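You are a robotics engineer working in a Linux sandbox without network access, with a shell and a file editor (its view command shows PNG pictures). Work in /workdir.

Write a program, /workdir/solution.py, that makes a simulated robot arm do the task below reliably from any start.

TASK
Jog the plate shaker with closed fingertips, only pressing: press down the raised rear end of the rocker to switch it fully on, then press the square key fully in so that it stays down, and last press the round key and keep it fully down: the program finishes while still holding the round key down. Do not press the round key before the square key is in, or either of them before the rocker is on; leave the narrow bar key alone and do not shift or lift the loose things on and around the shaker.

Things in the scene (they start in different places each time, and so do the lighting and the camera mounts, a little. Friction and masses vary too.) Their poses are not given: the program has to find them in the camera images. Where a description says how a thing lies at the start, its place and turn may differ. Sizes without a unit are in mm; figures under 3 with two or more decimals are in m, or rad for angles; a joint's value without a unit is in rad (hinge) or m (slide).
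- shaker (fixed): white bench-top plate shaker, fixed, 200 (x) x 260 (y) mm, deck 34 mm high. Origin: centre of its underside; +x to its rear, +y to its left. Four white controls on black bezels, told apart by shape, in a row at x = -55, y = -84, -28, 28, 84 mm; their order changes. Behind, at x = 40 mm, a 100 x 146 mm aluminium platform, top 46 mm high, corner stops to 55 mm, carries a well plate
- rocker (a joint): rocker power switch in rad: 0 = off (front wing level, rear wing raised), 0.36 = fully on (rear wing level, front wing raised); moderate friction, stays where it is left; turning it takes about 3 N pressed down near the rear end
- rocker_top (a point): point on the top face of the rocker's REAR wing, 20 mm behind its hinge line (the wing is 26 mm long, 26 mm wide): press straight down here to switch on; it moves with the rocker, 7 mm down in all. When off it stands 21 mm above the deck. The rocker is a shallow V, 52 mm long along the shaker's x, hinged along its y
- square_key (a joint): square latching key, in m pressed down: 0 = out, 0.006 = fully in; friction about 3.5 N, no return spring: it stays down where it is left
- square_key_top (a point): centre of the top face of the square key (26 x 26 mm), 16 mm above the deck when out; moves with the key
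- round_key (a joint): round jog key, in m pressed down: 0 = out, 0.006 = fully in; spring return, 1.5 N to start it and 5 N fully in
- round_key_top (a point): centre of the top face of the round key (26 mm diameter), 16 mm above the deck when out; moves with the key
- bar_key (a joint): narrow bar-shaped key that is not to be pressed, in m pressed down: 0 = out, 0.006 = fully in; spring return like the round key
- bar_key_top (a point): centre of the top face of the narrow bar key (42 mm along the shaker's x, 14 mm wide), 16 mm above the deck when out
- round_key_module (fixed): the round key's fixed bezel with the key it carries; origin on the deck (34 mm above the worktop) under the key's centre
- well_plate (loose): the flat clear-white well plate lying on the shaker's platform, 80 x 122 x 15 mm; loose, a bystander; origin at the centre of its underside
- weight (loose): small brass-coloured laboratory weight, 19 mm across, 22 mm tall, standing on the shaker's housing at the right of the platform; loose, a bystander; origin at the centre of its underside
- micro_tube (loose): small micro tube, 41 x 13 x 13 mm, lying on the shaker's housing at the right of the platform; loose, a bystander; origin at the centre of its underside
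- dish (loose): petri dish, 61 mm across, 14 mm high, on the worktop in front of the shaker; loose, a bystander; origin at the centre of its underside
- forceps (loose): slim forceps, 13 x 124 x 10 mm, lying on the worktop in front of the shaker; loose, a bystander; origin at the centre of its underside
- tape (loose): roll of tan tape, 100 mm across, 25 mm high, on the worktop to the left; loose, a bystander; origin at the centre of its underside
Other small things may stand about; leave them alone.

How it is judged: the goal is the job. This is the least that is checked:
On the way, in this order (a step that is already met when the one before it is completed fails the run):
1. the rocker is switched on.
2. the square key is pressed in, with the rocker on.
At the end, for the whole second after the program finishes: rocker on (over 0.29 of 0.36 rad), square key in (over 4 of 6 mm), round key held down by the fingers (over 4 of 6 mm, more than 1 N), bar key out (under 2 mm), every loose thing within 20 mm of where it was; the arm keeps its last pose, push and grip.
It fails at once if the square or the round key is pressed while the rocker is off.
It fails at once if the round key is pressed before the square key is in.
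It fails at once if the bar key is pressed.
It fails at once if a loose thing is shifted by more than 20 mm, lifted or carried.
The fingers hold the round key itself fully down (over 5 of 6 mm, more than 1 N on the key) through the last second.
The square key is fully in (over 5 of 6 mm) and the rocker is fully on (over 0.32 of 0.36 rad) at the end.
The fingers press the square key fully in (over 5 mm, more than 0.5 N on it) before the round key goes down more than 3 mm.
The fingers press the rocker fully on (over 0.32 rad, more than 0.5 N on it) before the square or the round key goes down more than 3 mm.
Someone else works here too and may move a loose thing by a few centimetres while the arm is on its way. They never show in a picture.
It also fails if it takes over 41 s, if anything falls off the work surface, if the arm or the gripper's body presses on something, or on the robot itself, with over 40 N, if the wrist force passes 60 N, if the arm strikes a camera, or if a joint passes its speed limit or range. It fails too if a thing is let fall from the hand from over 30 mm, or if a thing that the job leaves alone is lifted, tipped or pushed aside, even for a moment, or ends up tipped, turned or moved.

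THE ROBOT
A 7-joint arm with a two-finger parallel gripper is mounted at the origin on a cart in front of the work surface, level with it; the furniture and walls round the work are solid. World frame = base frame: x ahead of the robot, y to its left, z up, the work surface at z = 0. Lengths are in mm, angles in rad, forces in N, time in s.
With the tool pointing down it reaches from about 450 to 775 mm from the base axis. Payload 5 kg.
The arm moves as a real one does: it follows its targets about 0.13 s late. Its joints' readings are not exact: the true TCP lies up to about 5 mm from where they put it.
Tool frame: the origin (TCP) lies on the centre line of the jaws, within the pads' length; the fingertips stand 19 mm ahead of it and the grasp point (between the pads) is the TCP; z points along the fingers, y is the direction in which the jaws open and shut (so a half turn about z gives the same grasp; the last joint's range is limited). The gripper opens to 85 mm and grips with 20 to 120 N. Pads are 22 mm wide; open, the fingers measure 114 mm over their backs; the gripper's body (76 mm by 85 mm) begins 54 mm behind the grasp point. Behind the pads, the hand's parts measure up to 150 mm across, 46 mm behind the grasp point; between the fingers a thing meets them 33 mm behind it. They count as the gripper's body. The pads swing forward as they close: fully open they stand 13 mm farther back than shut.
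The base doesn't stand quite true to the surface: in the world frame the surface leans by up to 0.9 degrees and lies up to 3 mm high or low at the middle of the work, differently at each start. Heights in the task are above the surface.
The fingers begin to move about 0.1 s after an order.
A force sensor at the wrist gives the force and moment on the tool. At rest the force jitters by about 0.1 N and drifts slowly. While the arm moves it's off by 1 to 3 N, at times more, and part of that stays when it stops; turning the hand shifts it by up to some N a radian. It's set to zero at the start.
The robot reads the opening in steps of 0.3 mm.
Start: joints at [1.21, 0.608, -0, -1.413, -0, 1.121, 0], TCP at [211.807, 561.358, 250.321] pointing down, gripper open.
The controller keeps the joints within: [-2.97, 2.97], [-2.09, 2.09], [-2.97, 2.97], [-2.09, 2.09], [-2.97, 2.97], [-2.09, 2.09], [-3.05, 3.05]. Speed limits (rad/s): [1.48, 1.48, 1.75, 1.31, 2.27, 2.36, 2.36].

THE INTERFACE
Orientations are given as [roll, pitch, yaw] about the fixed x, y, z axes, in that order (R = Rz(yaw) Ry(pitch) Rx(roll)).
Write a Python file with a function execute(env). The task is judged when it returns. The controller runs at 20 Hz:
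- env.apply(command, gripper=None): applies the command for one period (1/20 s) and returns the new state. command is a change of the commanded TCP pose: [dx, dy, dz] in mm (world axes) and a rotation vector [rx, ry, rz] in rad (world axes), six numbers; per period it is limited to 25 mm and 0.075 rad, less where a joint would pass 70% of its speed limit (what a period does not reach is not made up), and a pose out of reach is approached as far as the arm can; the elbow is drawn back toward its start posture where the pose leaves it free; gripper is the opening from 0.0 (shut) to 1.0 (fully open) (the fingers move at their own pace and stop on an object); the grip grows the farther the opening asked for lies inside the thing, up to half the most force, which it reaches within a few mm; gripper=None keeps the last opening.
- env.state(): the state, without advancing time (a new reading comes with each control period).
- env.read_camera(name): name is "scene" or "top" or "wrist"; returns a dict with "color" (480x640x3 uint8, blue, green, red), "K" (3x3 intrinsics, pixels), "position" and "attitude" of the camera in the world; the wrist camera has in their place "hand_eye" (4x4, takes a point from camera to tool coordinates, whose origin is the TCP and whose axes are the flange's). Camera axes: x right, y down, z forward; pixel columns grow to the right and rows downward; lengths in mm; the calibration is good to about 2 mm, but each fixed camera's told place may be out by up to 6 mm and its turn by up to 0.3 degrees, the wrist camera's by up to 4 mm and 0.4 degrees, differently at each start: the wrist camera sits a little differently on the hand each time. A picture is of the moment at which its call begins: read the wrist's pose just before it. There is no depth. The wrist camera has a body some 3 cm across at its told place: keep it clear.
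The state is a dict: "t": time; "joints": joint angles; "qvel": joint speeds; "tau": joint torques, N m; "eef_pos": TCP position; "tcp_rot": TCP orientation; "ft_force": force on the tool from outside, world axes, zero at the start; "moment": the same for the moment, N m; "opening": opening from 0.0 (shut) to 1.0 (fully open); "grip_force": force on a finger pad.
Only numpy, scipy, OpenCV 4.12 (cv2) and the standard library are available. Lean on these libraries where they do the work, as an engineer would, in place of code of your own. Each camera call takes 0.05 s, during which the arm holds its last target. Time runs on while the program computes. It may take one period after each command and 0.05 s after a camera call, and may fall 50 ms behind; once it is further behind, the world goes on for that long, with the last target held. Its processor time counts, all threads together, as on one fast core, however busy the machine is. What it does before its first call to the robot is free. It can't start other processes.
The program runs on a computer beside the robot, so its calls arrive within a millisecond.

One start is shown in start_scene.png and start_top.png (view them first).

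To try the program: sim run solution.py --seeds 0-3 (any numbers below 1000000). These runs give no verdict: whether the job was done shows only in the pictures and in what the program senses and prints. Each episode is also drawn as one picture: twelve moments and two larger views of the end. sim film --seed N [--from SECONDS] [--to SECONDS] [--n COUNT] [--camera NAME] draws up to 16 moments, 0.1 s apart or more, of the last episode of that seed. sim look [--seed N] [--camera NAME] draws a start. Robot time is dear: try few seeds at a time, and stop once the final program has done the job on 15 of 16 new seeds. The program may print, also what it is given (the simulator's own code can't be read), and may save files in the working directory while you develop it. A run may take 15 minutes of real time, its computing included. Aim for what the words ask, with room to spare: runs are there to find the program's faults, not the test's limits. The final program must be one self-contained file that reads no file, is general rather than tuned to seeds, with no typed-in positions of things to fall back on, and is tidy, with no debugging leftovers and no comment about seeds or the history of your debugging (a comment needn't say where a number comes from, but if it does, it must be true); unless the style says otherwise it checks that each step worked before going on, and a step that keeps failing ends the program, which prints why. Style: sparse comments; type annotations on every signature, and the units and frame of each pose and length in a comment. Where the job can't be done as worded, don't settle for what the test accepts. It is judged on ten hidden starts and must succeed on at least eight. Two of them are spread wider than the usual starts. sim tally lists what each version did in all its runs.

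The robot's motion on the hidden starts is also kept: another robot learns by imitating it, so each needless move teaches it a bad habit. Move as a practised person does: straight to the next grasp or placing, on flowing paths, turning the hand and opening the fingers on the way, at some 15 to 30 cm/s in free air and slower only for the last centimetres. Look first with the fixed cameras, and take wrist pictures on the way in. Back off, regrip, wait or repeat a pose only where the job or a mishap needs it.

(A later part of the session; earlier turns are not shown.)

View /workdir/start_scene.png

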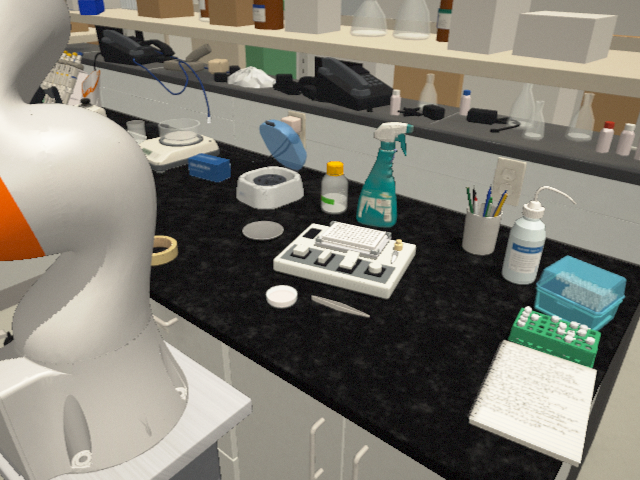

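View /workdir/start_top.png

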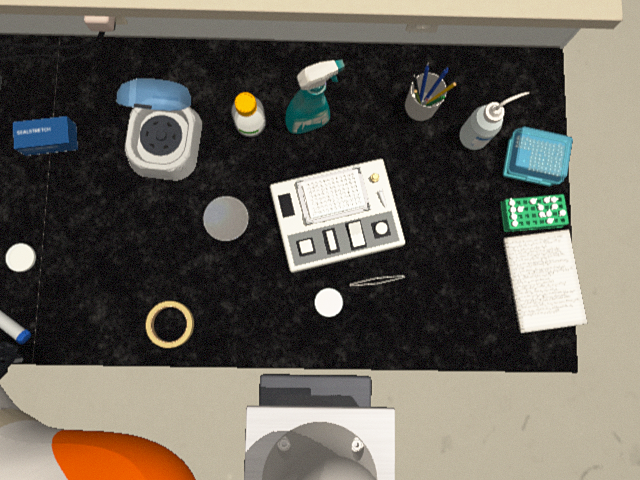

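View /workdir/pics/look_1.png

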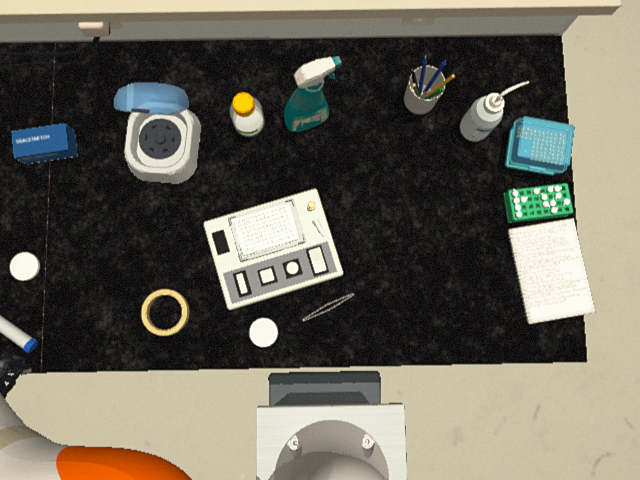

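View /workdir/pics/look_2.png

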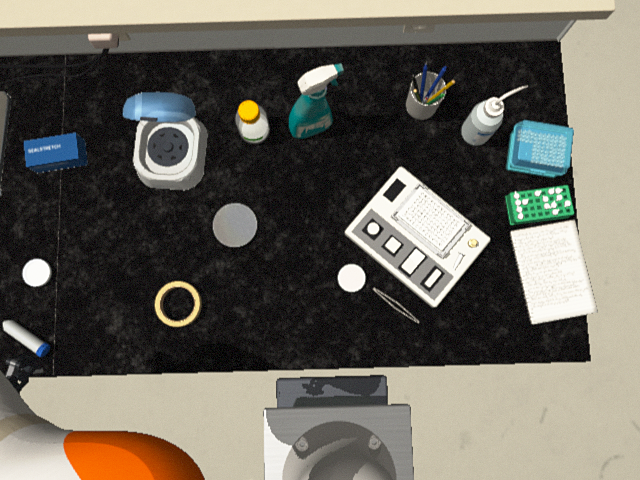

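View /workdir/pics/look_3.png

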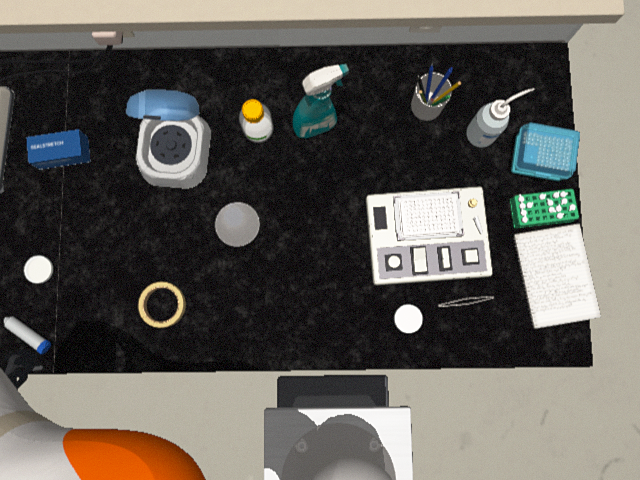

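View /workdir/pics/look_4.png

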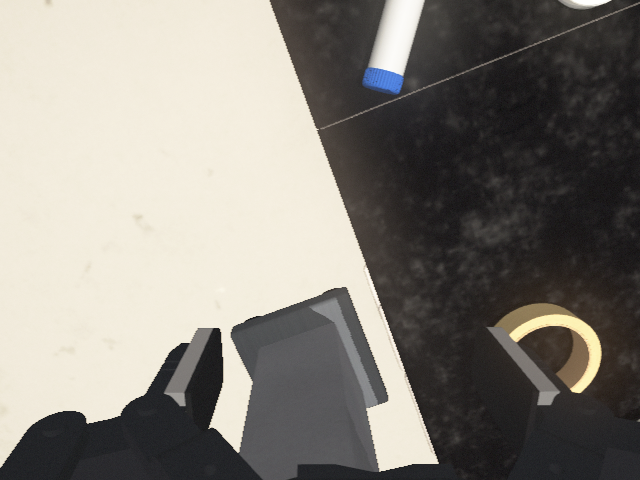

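```bash
cd /workdir; mkdir -p looks; for s in $(seq 0 39); do p=$(sim look --seed $s --camera top | awk '{print $2}'); cp $p looks/top_$s.png; done; cat > m.py <<'E'
import cv2,numpy as np
ims=[cv2.imread(f'looks/top_{s}.png')[110:370,150:570] for s in range(40)]
cv2.imwrite('m.png',cv2.resize(np.vstack([np.hstack(ims[i*5:i*5+5]) for i in range(8)]),None,fx=.75,fy=.75,interpolation=cv2.INTER_AREA))
im=cv2.imread('start_top.png')[150:280,260:415]
cv2.imwrite('z.png',cv2.resize(im,None,fx=6,fy=6,interpolation=cv2.INTER_CUBIC))
E
python3 m.py
```

View /workdir/m.png

View /workdir/z.png

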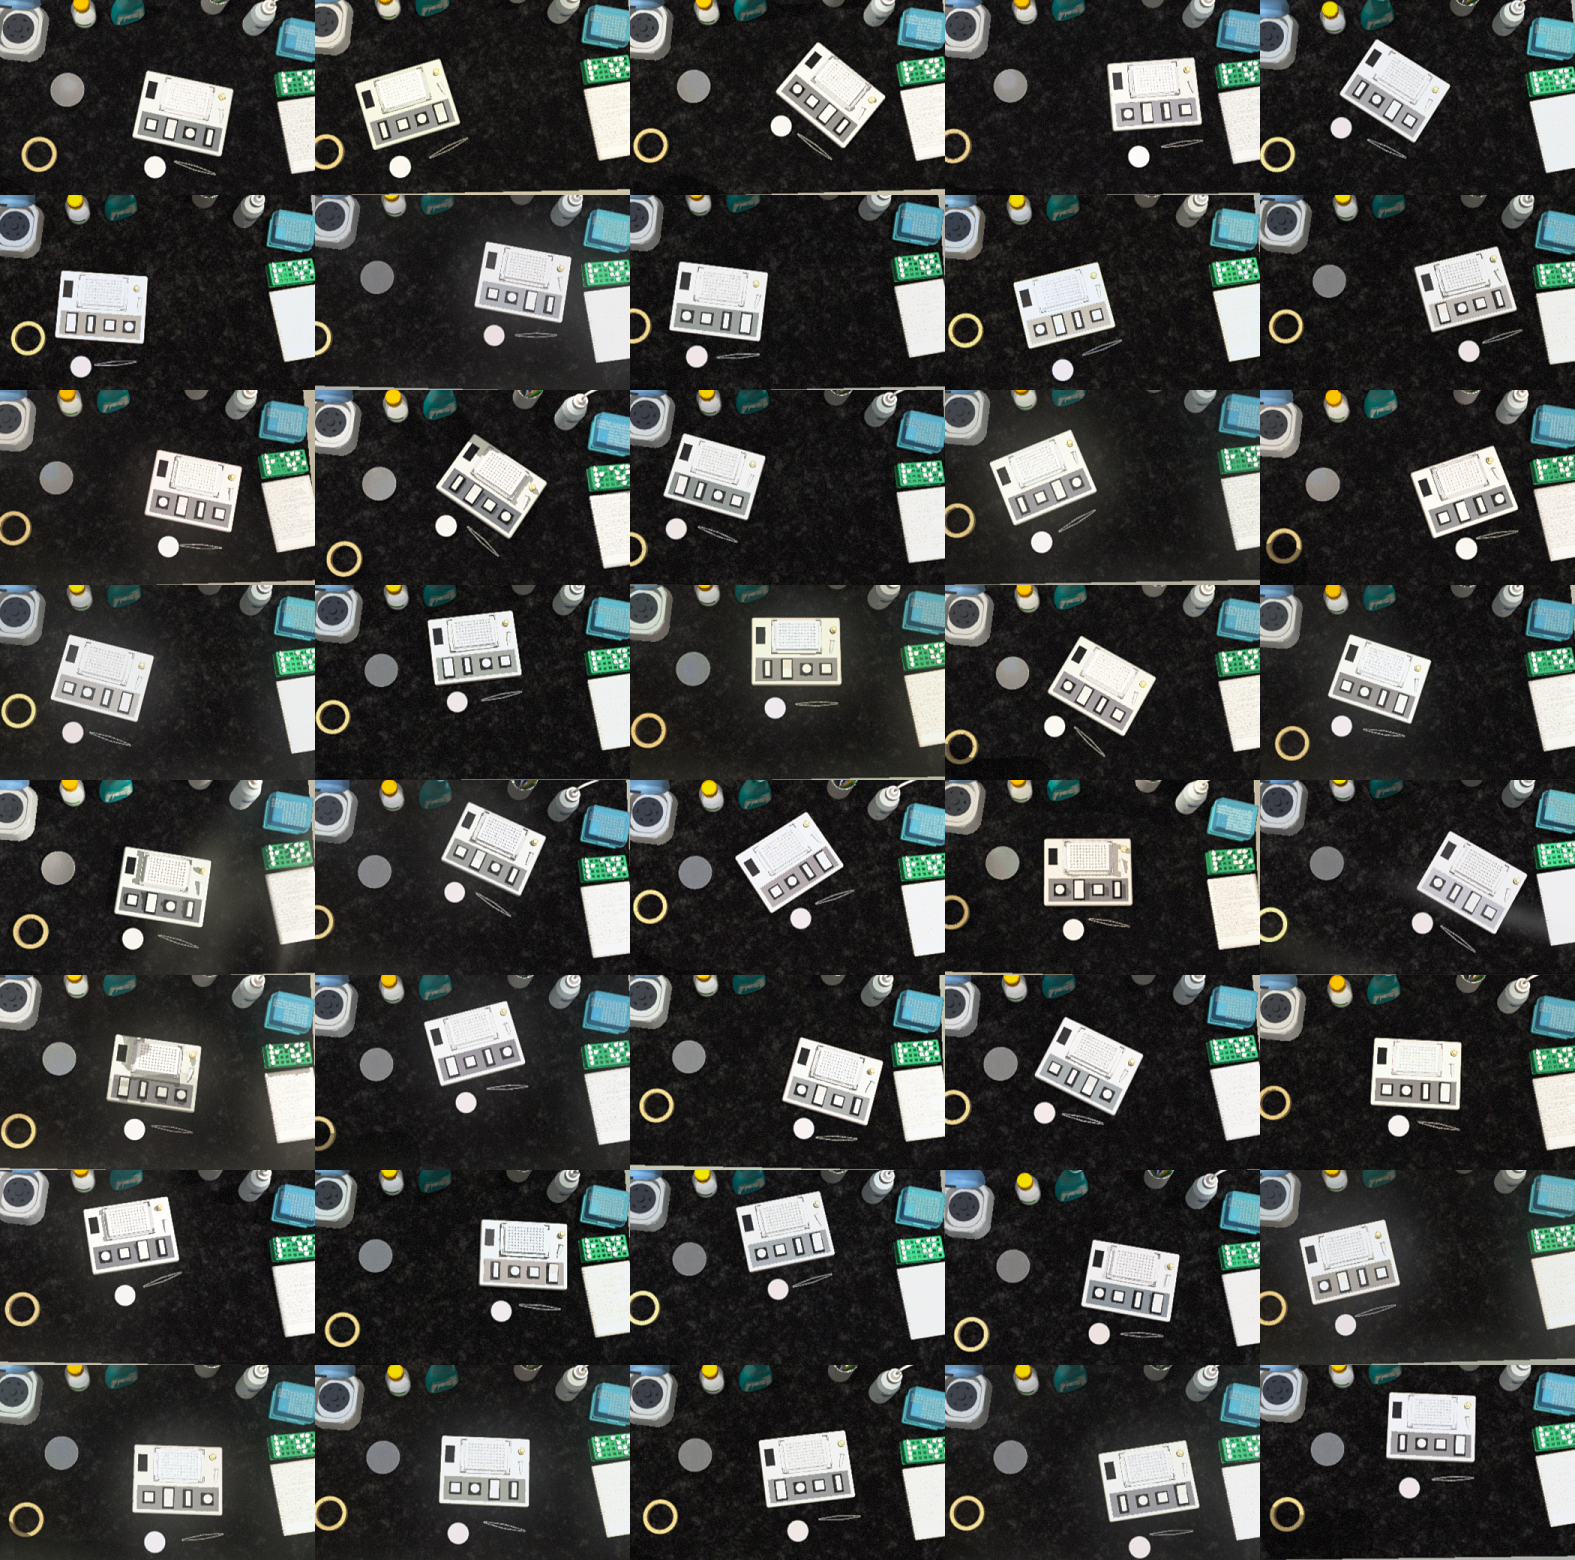

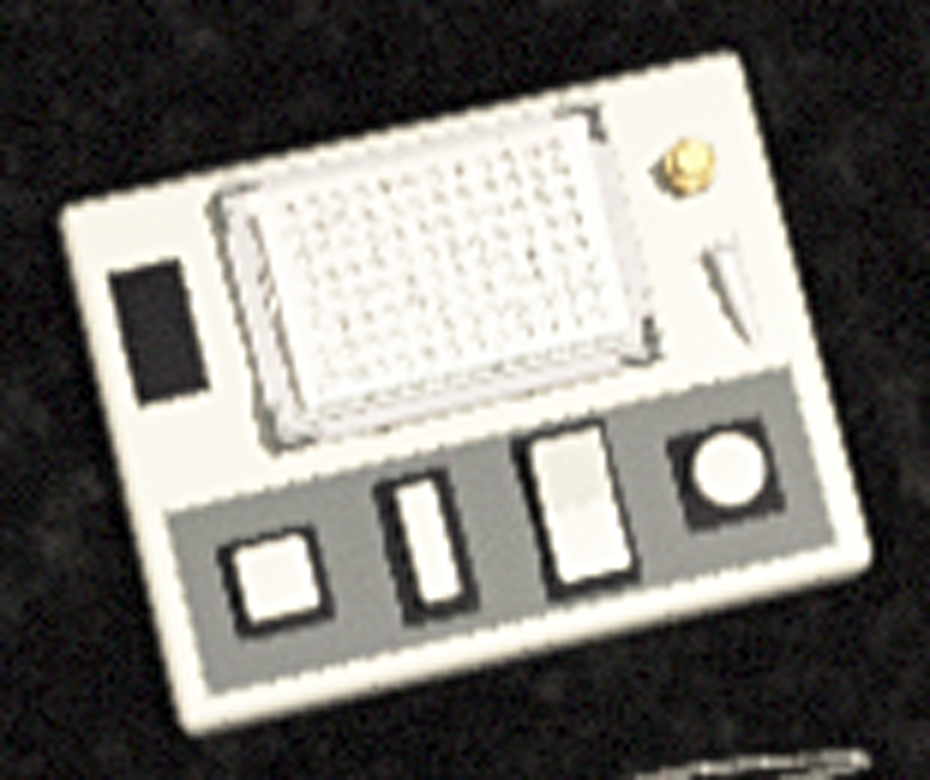

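```bash
cd /workdir; cat > det.py <<'E'
import itertools, cv2, numpy as np
from scipy.optimize import linear_sum_assignment
from scipy.spatial.transform import Rotation
SLOTS=np.array([-84.,-28,28,84]); KEY_Z=50.
SHAPES={"rocker":(52.,26.,52*26.),"square":(26.,26.,676.),"round":(26.,26.,531.),"bar":(42.,14.,588.)}
def rectify(gray,K,R,p,origin,size,z,step=1.0):
    M=np.array([[step,0,origin[0]-p[0]],[0,step,origin[1]-p[1]],[0,0,z-p[2]]])
    return cv2.warpPerspective(gray,K@R.T@M,size,flags=cv2.INTER_LINEAR|cv2.WARP_INVERSE_MAP)
def find(img,K,R,p):
    org=np.array([330.,-550.])
    plan=rectify(cv2.cvtColor(img,cv2.COLOR_BGR2GRAY),K,R,p,org,(560,1100),KEY_Z)
    best=None
    for level in (150,120,180,90):
        n,lab,st,cen=cv2.connectedComponentsWithStats((plan>level).astype(np.uint8),connectivity=4)
        ids=[i for i in range(1,n) if 330<st[i,4]<1800 and max(st[i,2:4])<70]
        c=cen[ids]
        for a,b in itertools.combinations(range(len(ids)),2):
            span=c[b]-c[a]
            L=np.linalg.norm(span)
            if abs(L-168)>10: continue
            want=c[a]+np.outer(np.arange(4)/3,span)
            d=np.linalg.norm(want[:,None]-c[None],axis=2)
            if d.min(1).max()>6: continue
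            row=[ids[j] for j in d.argmin(1)]
            ey=span/L; ex=np.array([ey[1],-ey[0]])
            mid=cen[row].mean(0)
            def br(s):
                q=(mid+s*np.arange(50,140,5)[:,None]*ex).astype(int)
                return plan[q[:,1].clip(0,1099),q[:,0].clip(0,559)].mean()
            if br(1)<br(-1): ex,ey,row=-ex,-ey,row[::-1]
            f=[]
            for i in row:
                x,y,w,h,A=st[i]
                v,u=np.nonzero(lab[y:y+h,x:x+w]==i); q=np.c_[u+x,v+y]-cen[i]
                q=q@np.c_[ex,ey]
                f.append((np.ptp(q[:,0]),np.ptp(q[:,1]),A,(np.ptp(q@[1,1])+np.ptp(q@[1,-1]))/2/2**.5))
            print(level,np.round(mid+org),round(np.arctan2(ex[1],ex[0]),2),round(L,1),np.round(f).astype(int).tolist())
            return
    print('none')
if __name__=="__main__":
    import pickle,glob
    d=pickle.load(open(sorted(glob.glob('data/p_*'))[0],'rb'))['top']
    for s in range(40):
        find(cv2.imread(f'looks/top_{s}.png'),d['K'],Rotation.from_euler('xyz',d['attitude']).as_matrix(),d['position'])
E
python3 det.py
```

```text
150 [ 436. -111.] -0.22 167.9 [[43, 15, 621, 37], [26, 26, 544, 26], [53, 27, 1361, 53], [27, 27, 703, 35]]
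150 [463. 125.] 0.3 168.9 [[53, 27, 1362, 52], [26, 25, 537, 26], [28, 26, 700, 34], [43, 15, 606, 37]]
150 [ 503. -139.] -0.7 165.6 [[42, 15, 605, 37], [52, 27, 1359, 51], [27, 26, 689, 34], [26, 25, 534, 26]]
180 [ 491. -203.] 0.08 166.6 [[26, 25, 626, 33], [42, 14, 539, 36], [51, 26, 1250, 51], [25, 24, 489, 25]]
150 [511.  47.] -0.57 168.4 [[27, 26, 689, 34], [52, 27, 1364, 52], [26, 26, 529, 26], [43, 15, 612, 37]]
150 [439. 117.] -0.07 165.1 [[25, 25, 510, 25], [27, 26, 678, 34], [42, 15, 584, 36], [51, 27, 1306, 51]]
180 [ 513. -187.] -0.19 165.6 [[41, 13, 525, 35], [51, 27, 1258, 51], [24, 24, 467, 24], [25, 25, 614, 32]]
150 [454. 156.] -0.12 170.3 [[53, 27, 1381, 53], [44, 15, 615, 37], [28, 27, 712, 35], [26, 25, 544, 26]]
150 [447.  50.] 0.25 166.2 [[27, 26, 669, 34], [43, 14, 580, 36], [52, 26, 1319, 52], [26, 25, 523, 25]]
150 [ 494. -200.] 0.25 165.6 [[42, 14, 562, 36], [27, 26, 657, 33], [25, 25, 500, 25], [51, 27, 1304, 51]]
150 [ 473. -143.] -0.2 163.8 [[27, 26, 674, 34], [42, 14, 584, 36], [52, 27, 1318, 51], [26, 25, 517, 25]]
150 [497. -72.] -0.61 168.3 [[26, 26, 540, 26], [27, 26, 692, 34], [53, 27, 1378, 53], [43, 15, 606, 37]]
150 [516. 178.] -0.28 165.4 [[27, 26, 667, 34], [25, 25, 512, 25], [42, 14, 569, 36], [52, 27, 1313, 52]]
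150 [514. 105.] 0.4 168.5 [[27, 26, 550, 26], [54, 28, 1415, 53], [28, 27, 726, 35], [43, 15, 623, 38]]
150 [ 473. -201.] 0.33 168.8 [[26, 26, 551, 26], [43, 15, 627, 38], [53, 28, 1402, 53], [28, 27, 714, 35]]
150 [496. 126.] -0.25 168.6 [[53, 27, 1371, 52], [43, 15, 614, 38], [26, 26, 548, 26], [27, 27, 700, 34]]
150 [586. -60.] 0.12 165.1 [[28, 26, 665, 34], [26, 24, 513, 25], [42, 14, 566, 36], [53, 26, 1347, 52]]
150 [573. -75.] -0.0 169.9 [[26, 25, 693, 34], [26, 25, 540, 25], [52, 26, 1373, 53], [43, 13, 597, 37]]
150 [481. -19.] -0.52 164.8 [[27, 26, 669, 33], [42, 14, 578, 36], [51, 27, 1320, 52], [26, 25, 513, 25]]
150 [496.  79.] -0.32 164.6 [[51, 26, 1304, 52], [42, 14, 579, 36], [26, 25, 525, 25], [27, 26, 666, 33]]
150 [454. -56.] -0.16 165.6 [[43, 15, 609, 37], [26, 25, 537, 26], [52, 27, 1342, 52], [27, 26, 689, 34]]
150 [573. -89.] -0.44 164.6 [[42, 14, 570, 36], [26, 25, 510, 25], [52, 26, 1312, 52], [26, 26, 658, 33]]
180 [537. -83.] 0.58 165.0 [[50, 29, 1285, 51], [41, 14, 551, 36], [24, 25, 483, 24], [26, 26, 639, 33]]
150 [497.  -7.] 0.01 164.6 [[41, 14, 607, 36], [25, 25, 653, 34], [51, 26, 1335, 52], [25, 25, 527, 25]]
150 [ 475. -178.] -0.53 168.0 [[27, 27, 708, 34], [53, 27, 1396, 53], [43, 15, 613, 37], [26, 26, 528, 26]]
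150 [480. -32.] -0.14 165.0 [[24, 24, 494, 25], [26, 26, 646, 33], [42, 14, 556, 36], [52, 26, 1291, 52]]
150 [571. -68.] 0.26 166.0 [[26, 26, 539, 26], [43, 15, 602, 37], [28, 26, 689, 34], [53, 27, 1358, 52]]
150 [ 459. -165.] -0.29 163.4 [[42, 14, 571, 36], [26, 26, 660, 33], [51, 26, 1309, 51], [26, 25, 518, 25]]
150 [507.  15.] -0.46 168.1 [[25, 25, 521, 25], [52, 26, 1348, 52], [42, 14, 592, 36], [26, 26, 693, 34]]
150 [479. -42.] -0.05 166.3 [[52, 26, 1327, 51], [42, 14, 580, 37], [26, 25, 529, 25], [27, 26, 676, 34]]
150 [579.  21.] 0.16 165.2 [[44, 15, 608, 37], [53, 27, 1376, 52], [28, 26, 698, 34], [26, 25, 547, 26]]
180 [ 521. -196.] -0.04 165.5 [[50, 38, 1285, 53], [25, 24, 591, 32], [23, 23, 471, 24], [41, 13, 510, 35]]
180 [590. -54.] 0.21 166.1 [[51, 26, 1258, 51], [41, 13, 521, 35], [26, 25, 615, 32], [25, 24, 477, 24]]
150 [ 444. -119.] -0.18 166.9 [[52, 27, 1334, 51], [43, 15, 587, 36], [27, 26, 680, 34], [25, 25, 517, 25]]
150 [498. 138.] 0.23 167.8 [[27, 26, 681, 34], [43, 15, 592, 37], [53, 27, 1346, 52], [25, 25, 524, 26]]
150 [ 430. -105.] -0.03 167.0 [[25, 25, 530, 26], [42, 14, 577, 37], [51, 26, 1325, 51], [27, 25, 667, 34]]
150 [456. -81.] -0.04 167.1 [[42, 15, 615, 37], [52, 27, 1356, 52], [25, 24, 525, 26], [26, 26, 668, 34]]
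150 [ 463. -110.] 0.12 165.4 [[42, 15, 590, 36], [27, 26, 679, 34], [26, 26, 527, 25], [52, 27, 1335, 52]]
180 [ 428. -189.] 0.16 169.7 [[51, 28, 1288, 51], [26, 25, 633, 33], [25, 24, 495, 25], [41, 14, 537, 35]]
150 [587. -87.] -0.04 166.9 [[53, 27, 1361, 52], [27, 26, 680, 34], [25, 24, 530, 26], [43, 14, 575, 36]]
```

```bash
cd /workdir; python3 - <<'E'
s=open('det.py').read().split('if __name__')[0]
s=s.replace("            return\n","            return mid+org,ex,ey,np.array(f)\n")
s+='''
import pickle,time
def execute(env):
    c=env.read_camera('top'); rec=[]; log=[]
    mid,ex,ey,f=find(c['color'],c['K'],Rotation.from_euler('xyz',c['attitude']).as_matrix(),c['position'])
    k=f[:,2].argmax(); yaw=np.arctan2(ex[1],ex[0])
    goal=np.r_[mid+ey*SLOTS[k]+ex*20,55+19+40]
    st=env.state(); p0=st['eef_pos'].copy(); y0=st['tcp_rot'][2]; cmd=np.r_[p0,y0]
    cyl=lambda p:np.array([np.hypot(*p[:2]),np.arctan2(p[1],p[0]),p[2]])
    def go(t):
        nonlocal cmd
        d=t-cmd; cmd=t.copy(); s=env.apply(np.r_[d[:3],0,0,d[3]],0.0); log.append((cmd.copy(),s)); return s
    def snap():
        s=env.state(); rec.append((s,env.read_camera('wrist')))
    N=72
    for i in range(1,N+1):
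        u=i/N; s=u*u*(3-2*u)
        r,a,_=cyl(p0)+(cyl(goal)-cyl(p0))*s
        go(np.array([r*np.cos(a),r*np.sin(a),p0[2]+(goal[2]-p0[2])*s**3,y0+(yaw-y0)*s]))
        if i>=42 and i%5==2: snap()
    for i in range(8): st=go(cmd)
    snap()
    f0=st['ft_force'].copy()
    for i in range(200):
        st=go(cmd-[0,0,(2.5 if i<10 else .5),0])
        if st['ft_force'][2]-f0[2]>10: break
    for i in range(10): st=go(cmd)
    snap()
    for i in range(10): st=go(cmd+[0,0,3,0])
    for i in range(5): st=go(cmd)
    snap()
    for c_,s in log[60:]: print(round(s['t'],2),np.round(c_[:3],1),np.round(s['eef_pos']-c_[:3],2),np.round(s['ft_force'],1),round(s['opening'],3))
    pickle.dump((c,rec,log,(mid,ex,ey,f)),open('/workdir/data/h_%d.pkl'%time.time_ns(),'wb'))
'''
open('probe2.py','w').write(s)
E
sim run probe2.py --seeds 0; cat > v.py <<'E'
import pickle,glob,cv2,numpy as np
c,rec,log,_=pickle.load(open(sorted(glob.glob('data/h_*'))[-1],'rb'))
ims=[r[1]['color'] for r in rec][-9:]
cv2.imwrite('m.png',np.vstack([np.hstack(ims[i*3:i*3+3]) for i in range(3)]))
for s,_ in rec: print(s['t'],s['eef_pos'],s['tcp_rot'])
E
python3 v.py
```

View /workdir/m.png

```text
seed 0: ran (9.6 s)
  peaks (forces smoothed over 0.04 s; joint_speed as a share of its limit): {'wrist_N': 54.39, 'joint_speed': 0.32}
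  printed:
    150 [ 436. -111.] -0.22 167.9 [[43, 15, 621, 37], [26, 26, 544, 26], [53, 27, 1361, 53], [27, 27, 703, 35]]
    3.3 [475.6 -47.8 138.1] [ 5.14 18.1   9.45] [ 1.  -1.3 -0.6] 0.0
    3.35 [473.5 -54.5 134.4] [ 5.16 17.24  9.24] [ 0.6 -2.3  0.1] 0.0
    3.45 [471.5 -60.7 130.8] [ 3.42 10.87  6.13] [ 0.3 -1.4  0.5] 0.0
    3.5 [469.6 -66.2 127.5] [ 4.   11.99  6.95] [ 1.5 -0.  -0.3] 0.0
    3.55 [467.9 -71.2 124.6] [ 4.21 12.08  7.12] [ 1.1 -1.3 -0.6] 0.0
    3.6 [466.3 -75.5 121.9] [ 4.08 11.39  6.81] [ 0.3 -1.4 -1.3] 0.0
    3.65 [464.9 -79.2 119.6] [ 3.76 10.19  6.24] [ 0.3 -1.2 -0.7] 0.0
    3.75 [463.7 -82.3 117.6] [2.25 5.81 3.71] [ 0.6 -1.3 -0.9] 0.0
    3.8 [462.8 -84.7 116.1] [2.27 5.82 3.73] [ 1.  -1.3  0.1] 0.0
    3.85 [462.1 -86.4 114.9] [2.02 5.13 3.31] [ 0.9 -1.5  0.1] 0.0
    3.9 [461.7 -87.5 114.2] [1.56 3.96 2.56] [ 0.8 -1.7 -0.9] 0.0
    3.95 [461.5 -87.8 114. ] [0.99 2.51 1.65] [ 0.4 -1.3 -0.7] 0.0
    4.05 [461.5 -87.8 114. ] [0.21 0.59 0.4 ] [ 0.7 -1.  -0.5] 0.0
    4.1 [461.5 -87.8 114. ] [0.09 0.26 0.18] [ 0.7 -1.1 -0.3] 0.0
    4.15 [461.5 -87.8 114. ] [0.03 0.12 0.08] [ 0.7 -0.7 -0.1] 0.0
    4.2 [461.5 -87.8 114. ] [0.02 0.05 0.04] [ 0.9 -0.7 -0. ] 0.0
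    4.25 [461.5 -87.8 114. ] [0.   0.03 0.01] [ 1.  -0.7 -0.1] 0.0
    4.3 [461.5 -87.8 114. ] [-0.    0.01 -0.  ] [ 1.  -0.8 -0.1] 0.0
    4.35 [461.5 -87.8 114. ] [ 0.01  0.02 -0.  ] [ 1.  -0.9 -0.2] 0.0
    4.4 [461.5 -87.8 114. ] [-0.    0.01 -0.  ] [ 0.8 -0.7 -0.1] 0.0
    4.5 [461.5 -87.8 111.5] [ 0.   -0.01  2.43] [ 1.1 -0.8  0.5] 0.0
    4.55 [461.5 -87.8 109. ] [ 0.07 -0.02  4.21] [ 1.2 -0.6  0.5] 0.0
    4.6 [461.5 -87.8 106.5] [ 0.07 -0.02  5.14] [ 1.  -0.8  0.3] 0.0
    4.65 [461.5 -87.8 104. ] [ 0.07 -0.02  5.59] [ 0.9 -1.2 -0.2] 0.0
    4.7 [461.5 -87.8 101.5] [ 0.04 -0.01  5.78] [ 0.6 -1.2  0.4] 0.0
    4.75 [461.5 -87.8  99. ] [ 0.03 -0.    5.87] [ 0.7 -1.8  0.1] 0.0
    4.8 [461.5 -87.8  96.5] [ 0.02 -0.03  5.91] [ 0.6 -1.2 -0.5] 0.0
    4.85 [461.5 -87.8  94. ] [ 0.02 -0.01  5.93] [ 0.9 -1.7 -0.4] 0.0
    4.9 [461.5 -87.8  91.5] [ 0.01 -0.01  5.94] [ 1.  -1.2 -0.1] 0.0
    4.95 [461.5 -87.8  89. ] [ 0.01 -0.01  5.94] [ 1.  -1.  -0.4] 0.0
    5.0 [461.5 -87.8  88.5] [ 0.01 -0.01  4.  ] [ 0.8 -1.4 -0.7] 0.0
    5.05 [461.5 -87.8  88. ] [-0.04 -0.    2.58] [ 0.8 -1.3 -0.6] 0.0
    5.1 [461.5 -87.8  87.5] [-0.06 -0.    1.82] [ 0.4 -1.2 -0.6] 0.0
    5.15 [461.5 -87.8  87. ] [-0.05 -0.01  1.47] [ 0.2 -1.4 -0.5] 0.0
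    5.2 [461.5 -87.8  86.5] [-0.03 -0.    1.31] [ 0.4 -1.6 -0.2] 0.0
    5.25 [461.5 -87.8  86. ] [-0.02 -0.01  1.24] [ 0.5 -1.9  0. ] 0.0
    5.3 [461.5 -87.8  85.5] [-0.01 -0.    1.21] [ 1.  -1.2 -0.3] 0.0
    5.35 [461.5 -87.8  85. ] [-0.01 -0.01  1.2 ] [ 0.8 -0.9  0.2] 0.0
    5.4 [461.5 -87.8  84.5] [-0.01 -0.01  1.19] [ 0.6 -0.9 -0.4] 0.0
    5.45 [461.5 -87.8  84. ] [-0.01 -0.02  1.19] [ 0.7 -1.3  0.1] 0.0
    5.5 [461.5 -87.8  83.5] [-0.   -0.    1.19] [ 0.6 -1.4 -0.3] 0.0
    5.55 [461.5 -87.8  83. ] [-0.   -0.    1.18] [ 0.9 -1.2  0.2] 0.0
    5.6 [461.5 -87.8  82.5] [-0.01 -0.01  1.18] [ 0.6 -1.3 -0.3] 0.0
    5.65 [461.5 -87.8  82. ] [ 0.   -0.    1.18] [ 0.5 -1.1  0.1] 0.0
    5.7 [461.5 -87.8  81.5] [-0.01 -0.01  1.18] [ 0.7 -1.3 -0.3] 0.0
    5.75 [461.5 -87.8  81. ] [ 0.   -0.    1.18] [ 1.1 -1.4 -0. ] 0.0
    5.8 [461.5 -87.8  80.5] [-0.01 -0.01  1.18] [ 0.9 -1.  -0.2] 0.0
    5.85 [461.5 -87.8  80. ] [-0.01 -0.01  1.18] [ 0.9 -1.  -0.3] 0.0
    5.9 [461.5 -87.8  79.5] [-0.01 -0.    1.18] [ 0.9 -1.4  0.1] 0.0
    5.95 [461.5 -87.8  79. ] [-0.   -0.01  1.19] [ 1.3 -1.3 -0.2] 0.0
    6.0 [461.5 -87.8  78.5] [-0.01 -0.01  1.19] [ 1.3 -0.9  0. ] 0.0
    6.05 [461.5 -87.8  78. ] [ 0.   -0.    1.19] [ 0.7 -1.   1.1] 0.0
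    6.1 [461.5 -87.8  77.5] [ 0.07 -0.02  1.23] [ 1.6 -0.6  2.7] 0.0
    6.15 [461.5 -87.8  77. ] [ 0.16 -0.03  1.27] [ 2.4 -1.1  2.9] 0.0
    6.2 [461.5 -87.8  76.5] [ 0.25 -0.06  1.29] [ 3.3 -1.3  3.2] -0.0
    6.25 [461.5 -87.8  76. ] [ 0.34 -0.08  1.32] [ 3.8 -1.6  3.2] -0.0
    6.3 [461.5 -87.8  75.5] [ 0.41 -0.1   1.34] [ 4.2 -1.6  3.5] -0.0
    6.35 [461.5 -87.8  75. ] [ 0.44 -0.1   1.36] [ 4.4 -1.4  3.4] -0.0
    6.4 [461.5 -87.8  74.5] [ 0.43 -0.1   1.35] [ 4.1 -1.7  3.2] -0.0
    6.45 [461.5 -87.8  74. ] [ 0.41 -0.09  1.35] [ 3.9 -1.5  3.1] -0.0
    6.5 [461.5 -87.8  73.5] [ 0.4  -0.09  1.34] [ 3.4 -1.6  3.2] -0.0
    6.55 [461.5 -87.8  73. ] [ 0.39 -0.1   1.34] [ 3.5 -1.8  2.9] -0.0
    6.6 [461.5 -87.8  72.5] [ 0.37 -0.09  1.33] [ 3.4 -1.7  3. ] -0.0
    6.65 [461.5 -87.8  72. ] [ 0.37 -0.1   1.33] [ 3.6 -1.5  2.7] -0.0
    6.7 [461.5 -87.8  71.5] [ 0.36 -0.09  1.33] [ 3.7 -1.2  2.9] -0.0
    6.75 [461.5 -87.8  71. ] [ 0.36 -0.09  1.33] [ 3.5 -1.2  2.8] -0.0
    6.8 [461.5 -87.8  70.5] [ 0.35 -0.09  1.32] [ 3.  -1.3  2.7] -0.0
    6.85 [461.5 -87.8  70. ] [ 0.34 -0.08  1.32] [ 3.5 -1.3  2.6] -0.0
    6.9 [461.5 -87.8  69.5] [ 0.35 -0.08  1.32] [ 3.  -1.3  3.4] -0.0
    6.95 [461.5 -87.8  69. ] [ 0.38 -0.08  1.36] [ 0.9 -0.6 18.3] 0.0
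    7.0 [461.5 -87.8  69. ] [ 0.44 -0.09  1.12] [-3.   0.2 36.8] 0.0
    7.05 [461.5 -87.8  69. ] [ 0.47 -0.09  0.99] [-5.3  0.2 46.5] 0.0
    7.1 [461.5 -87.8  69. ] [ 0.49 -0.09  0.94] [-6.5  0.7 50.5] 0.0
    7.15 [461.5 -87.8  69. ] [ 0.5  -0.09  0.92] [-7.1  0.6 52.1] 0.0
    7.2 [461.5 -87.8  69. ] [ 0.51 -0.1   0.92] [-7.2  0.7 52.8] 0.0
    7.25 [461.5 -87.8  69. ] [ 0.52 -0.09  0.91] [-7.4  0.6 53.2] 0.0
    7.3 [461.5 -87.8  69. ] [ 0.51 -0.1   0.91] [-7.3  0.7 53.5] 0.0
    7.35 [461.5 -87.8  69. ] [ 0.51 -0.1   0.91] [-7.2  0.9 53.7] 0.0
    7.4 [461.5 -87.8  69. ] [ 0.51 -0.1   0.91] [-7.3  0.6 53.6] 0.0
    7.45 [461.5 -87.8  69. ] [ 0.51 -0.1   0.91] [-7.2  0.6 53.7] 0.0
    7.55 [461.5 -87.8  72. ] [ 0.47 -0.1  -2.02] [-6.6  0.6 49.1] 0.0
    7.6 [461.5 -87.8  75. ] [ 0.39 -0.15 -4.36] [ 2.1 -1.5  2.7] 0.0
    7.65 [461.5 -87.8  78. ] [ 0.1   0.01 -5.96] [ 0.5 -1.2 -1.1] 0.0
    7.7 [461.5 -87.8  81. ] [-0.01  0.01 -6.65] [ 0.8 -0.8 -1. ] 0.0
    7.75 [461.5 -87.8  84. ] [-0.01  0.   -6.94] [ 0.6 -1.  -0.3] 0.0
    7.8 [461.5 -87.8  87. ] [-0.01 -0.02 -7.05] [ 1.  -0.8 -0.2] 0.0
    7.85 [461.5 -87.8  90. ] [ 0.01  0.02 -7.11] [ 1.3 -1.  -0. ] 0.0
    7.9 [461.5 -87.8  93. ] [ 0.01  0.01 -7.13] [ 0.9 -0.5 -0. ] 0.0
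    7.95 [461.5 -87.8  96. ] [ 0.02 -0.   -7.14] [ 0.4 -1.   0. ] 0.0
    8.0 [461.5 -87.8  99. ] [ 0.02 -0.   -7.15] [ 0.4 -1.2 -0.1] 0.0
    8.05 [461.5 -87.8  99. ] [ 0.03 -0.01 -4.22] [ 1.  -0.6  0.2] 0.0
    8.1 [461.5 -87.8  99. ] [ 0.08 -0.06 -2.09] [ 1.1 -0.8  0.9] 0.0
    8.15 [461.5 -87.8  99. ] [ 0.1  -0.01 -0.97] [ 0.6 -1.1  0.3] 0.0
    8.2 [461.5 -87.8  99. ] [ 0.07 -0.01 -0.44] [ 0.8 -1.2  0. ] 0.0
    8.25 [461.5 -87.8  99. ] [ 0.04 -0.01 -0.2 ] [ 0.7 -1.4  0.2] 0.0
seed 0 drawn, picture: /workdir/pics/film_2_0.png
1 run
2.15 [482.48422414 207.46352818 224.17367427] [-3.14157945e+00 -7.47000714e-05  3.90334228e-01]
2.45 [494.22592717 133.69001018 207.8692942 ] [-3.14148665e+00 -1.24155504e-04  2.45595366e-01]
2.75 [495.37250455  66.25467884 187.75520391] [-3.14147676e+00 -1.39478282e-04  1.11802061e-01]
3.05 [488.91498574   8.3553531  165.41820732] [-3.14148066e+00 -9.99924609e-05 -6.35288980e-03]
3.35 [478.67465883 -37.28090772 143.61161113] [-3.14145373e+00 -5.03175350e-05 -1.03070531e-01]
3.65 [468.66194265 -69.02084705 125.8027691 ] [-3.14157352e+00  2.49849833e-05 -1.72869806e-01]
3.95 [462.51329195 -85.32336861 115.64745616] [ 3.14153747e+00  9.13233664e-05 -2.09740215e-01]
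4.4 [461.52101103 -87.82558605 113.9956923 ] [ 3.14158418e+00  1.85749949e-05 -2.15518301e-01]
7.45 [462.03680183 -87.93533652  69.91327312] [-3.14136779e+00 -8.51543102e-04 -2.15601010e-01]
8.25 [461.56542123 -87.83857044  98.79727679] [-3.14157881e+00 -1.29349059e-04 -2.15523265e-01]
```

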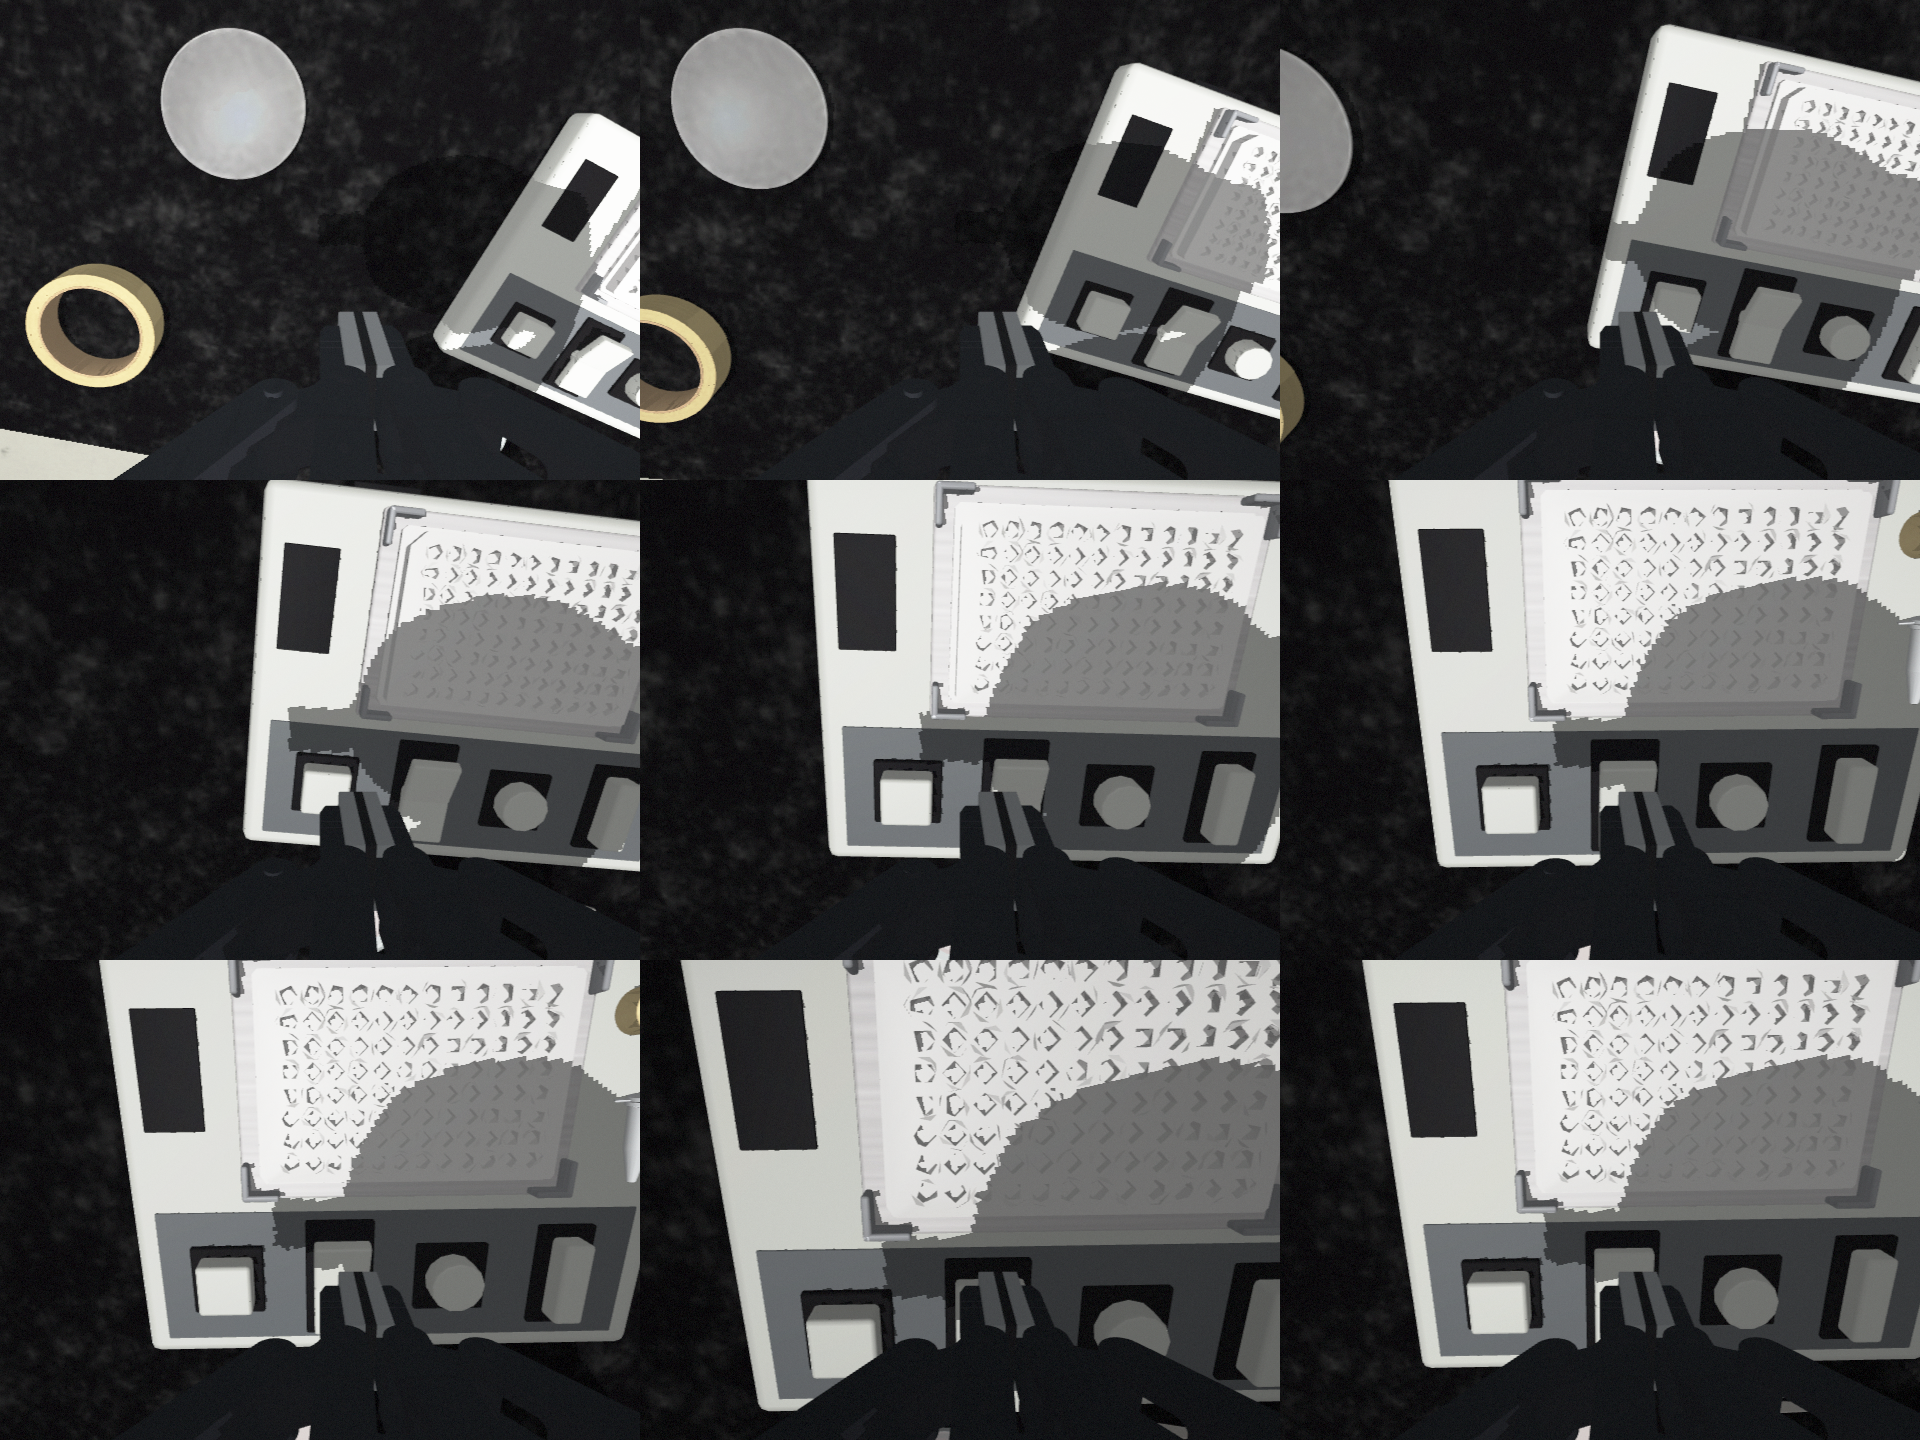

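```bash
cd /workdir; cat > r.py <<'E'
import pickle,glob,cv2,numpy as np
from scipy.spatial.transform import Rotation as Ro
c,rec,log,(mid,ex,ey,f)=pickle.load(open(sorted(glob.glob('data/h_*'))[0],'rb'))
out=[]
for i in (5,7):
    s,w=rec[i]
    T=np.eye(4);T[:3,:3]=Ro.from_euler('xyz',s['tcp_rot']).as_matrix();T[:3,3]=s['eef_pos'];T=T@w['hand_eye']
    o=np.r_[mid+55*ex,37.5]; st=.25
    M=np.c_[np.r_[-ey*st,0],np.r_[-ex*st,0],o+np.r_[ey*140+ex*90,0]-T[:3,3]]
    im=cv2.warpPerspective(w['color'],w['K']@T[:3,:3].T@M,(1120,800),flags=cv2.INTER_CUBIC|cv2.WARP_INVERSE_MAP)
    out.append((255*(im/255.)**.55).astype(np.uint8))
cv2.imwrite('m.png',np.vstack(out))
im=rec[7][1]['color'][220:400,140:640]
cv2.imwrite('z.png',cv2.resize((255*(im/255.)**.55).astype(np.uint8),None,fx=3.5,fy=3.5,interpolation=cv2.INTER_CUBIC))
E
python3 r.py
```

View /workdir/m.png

View /workdir/z.png

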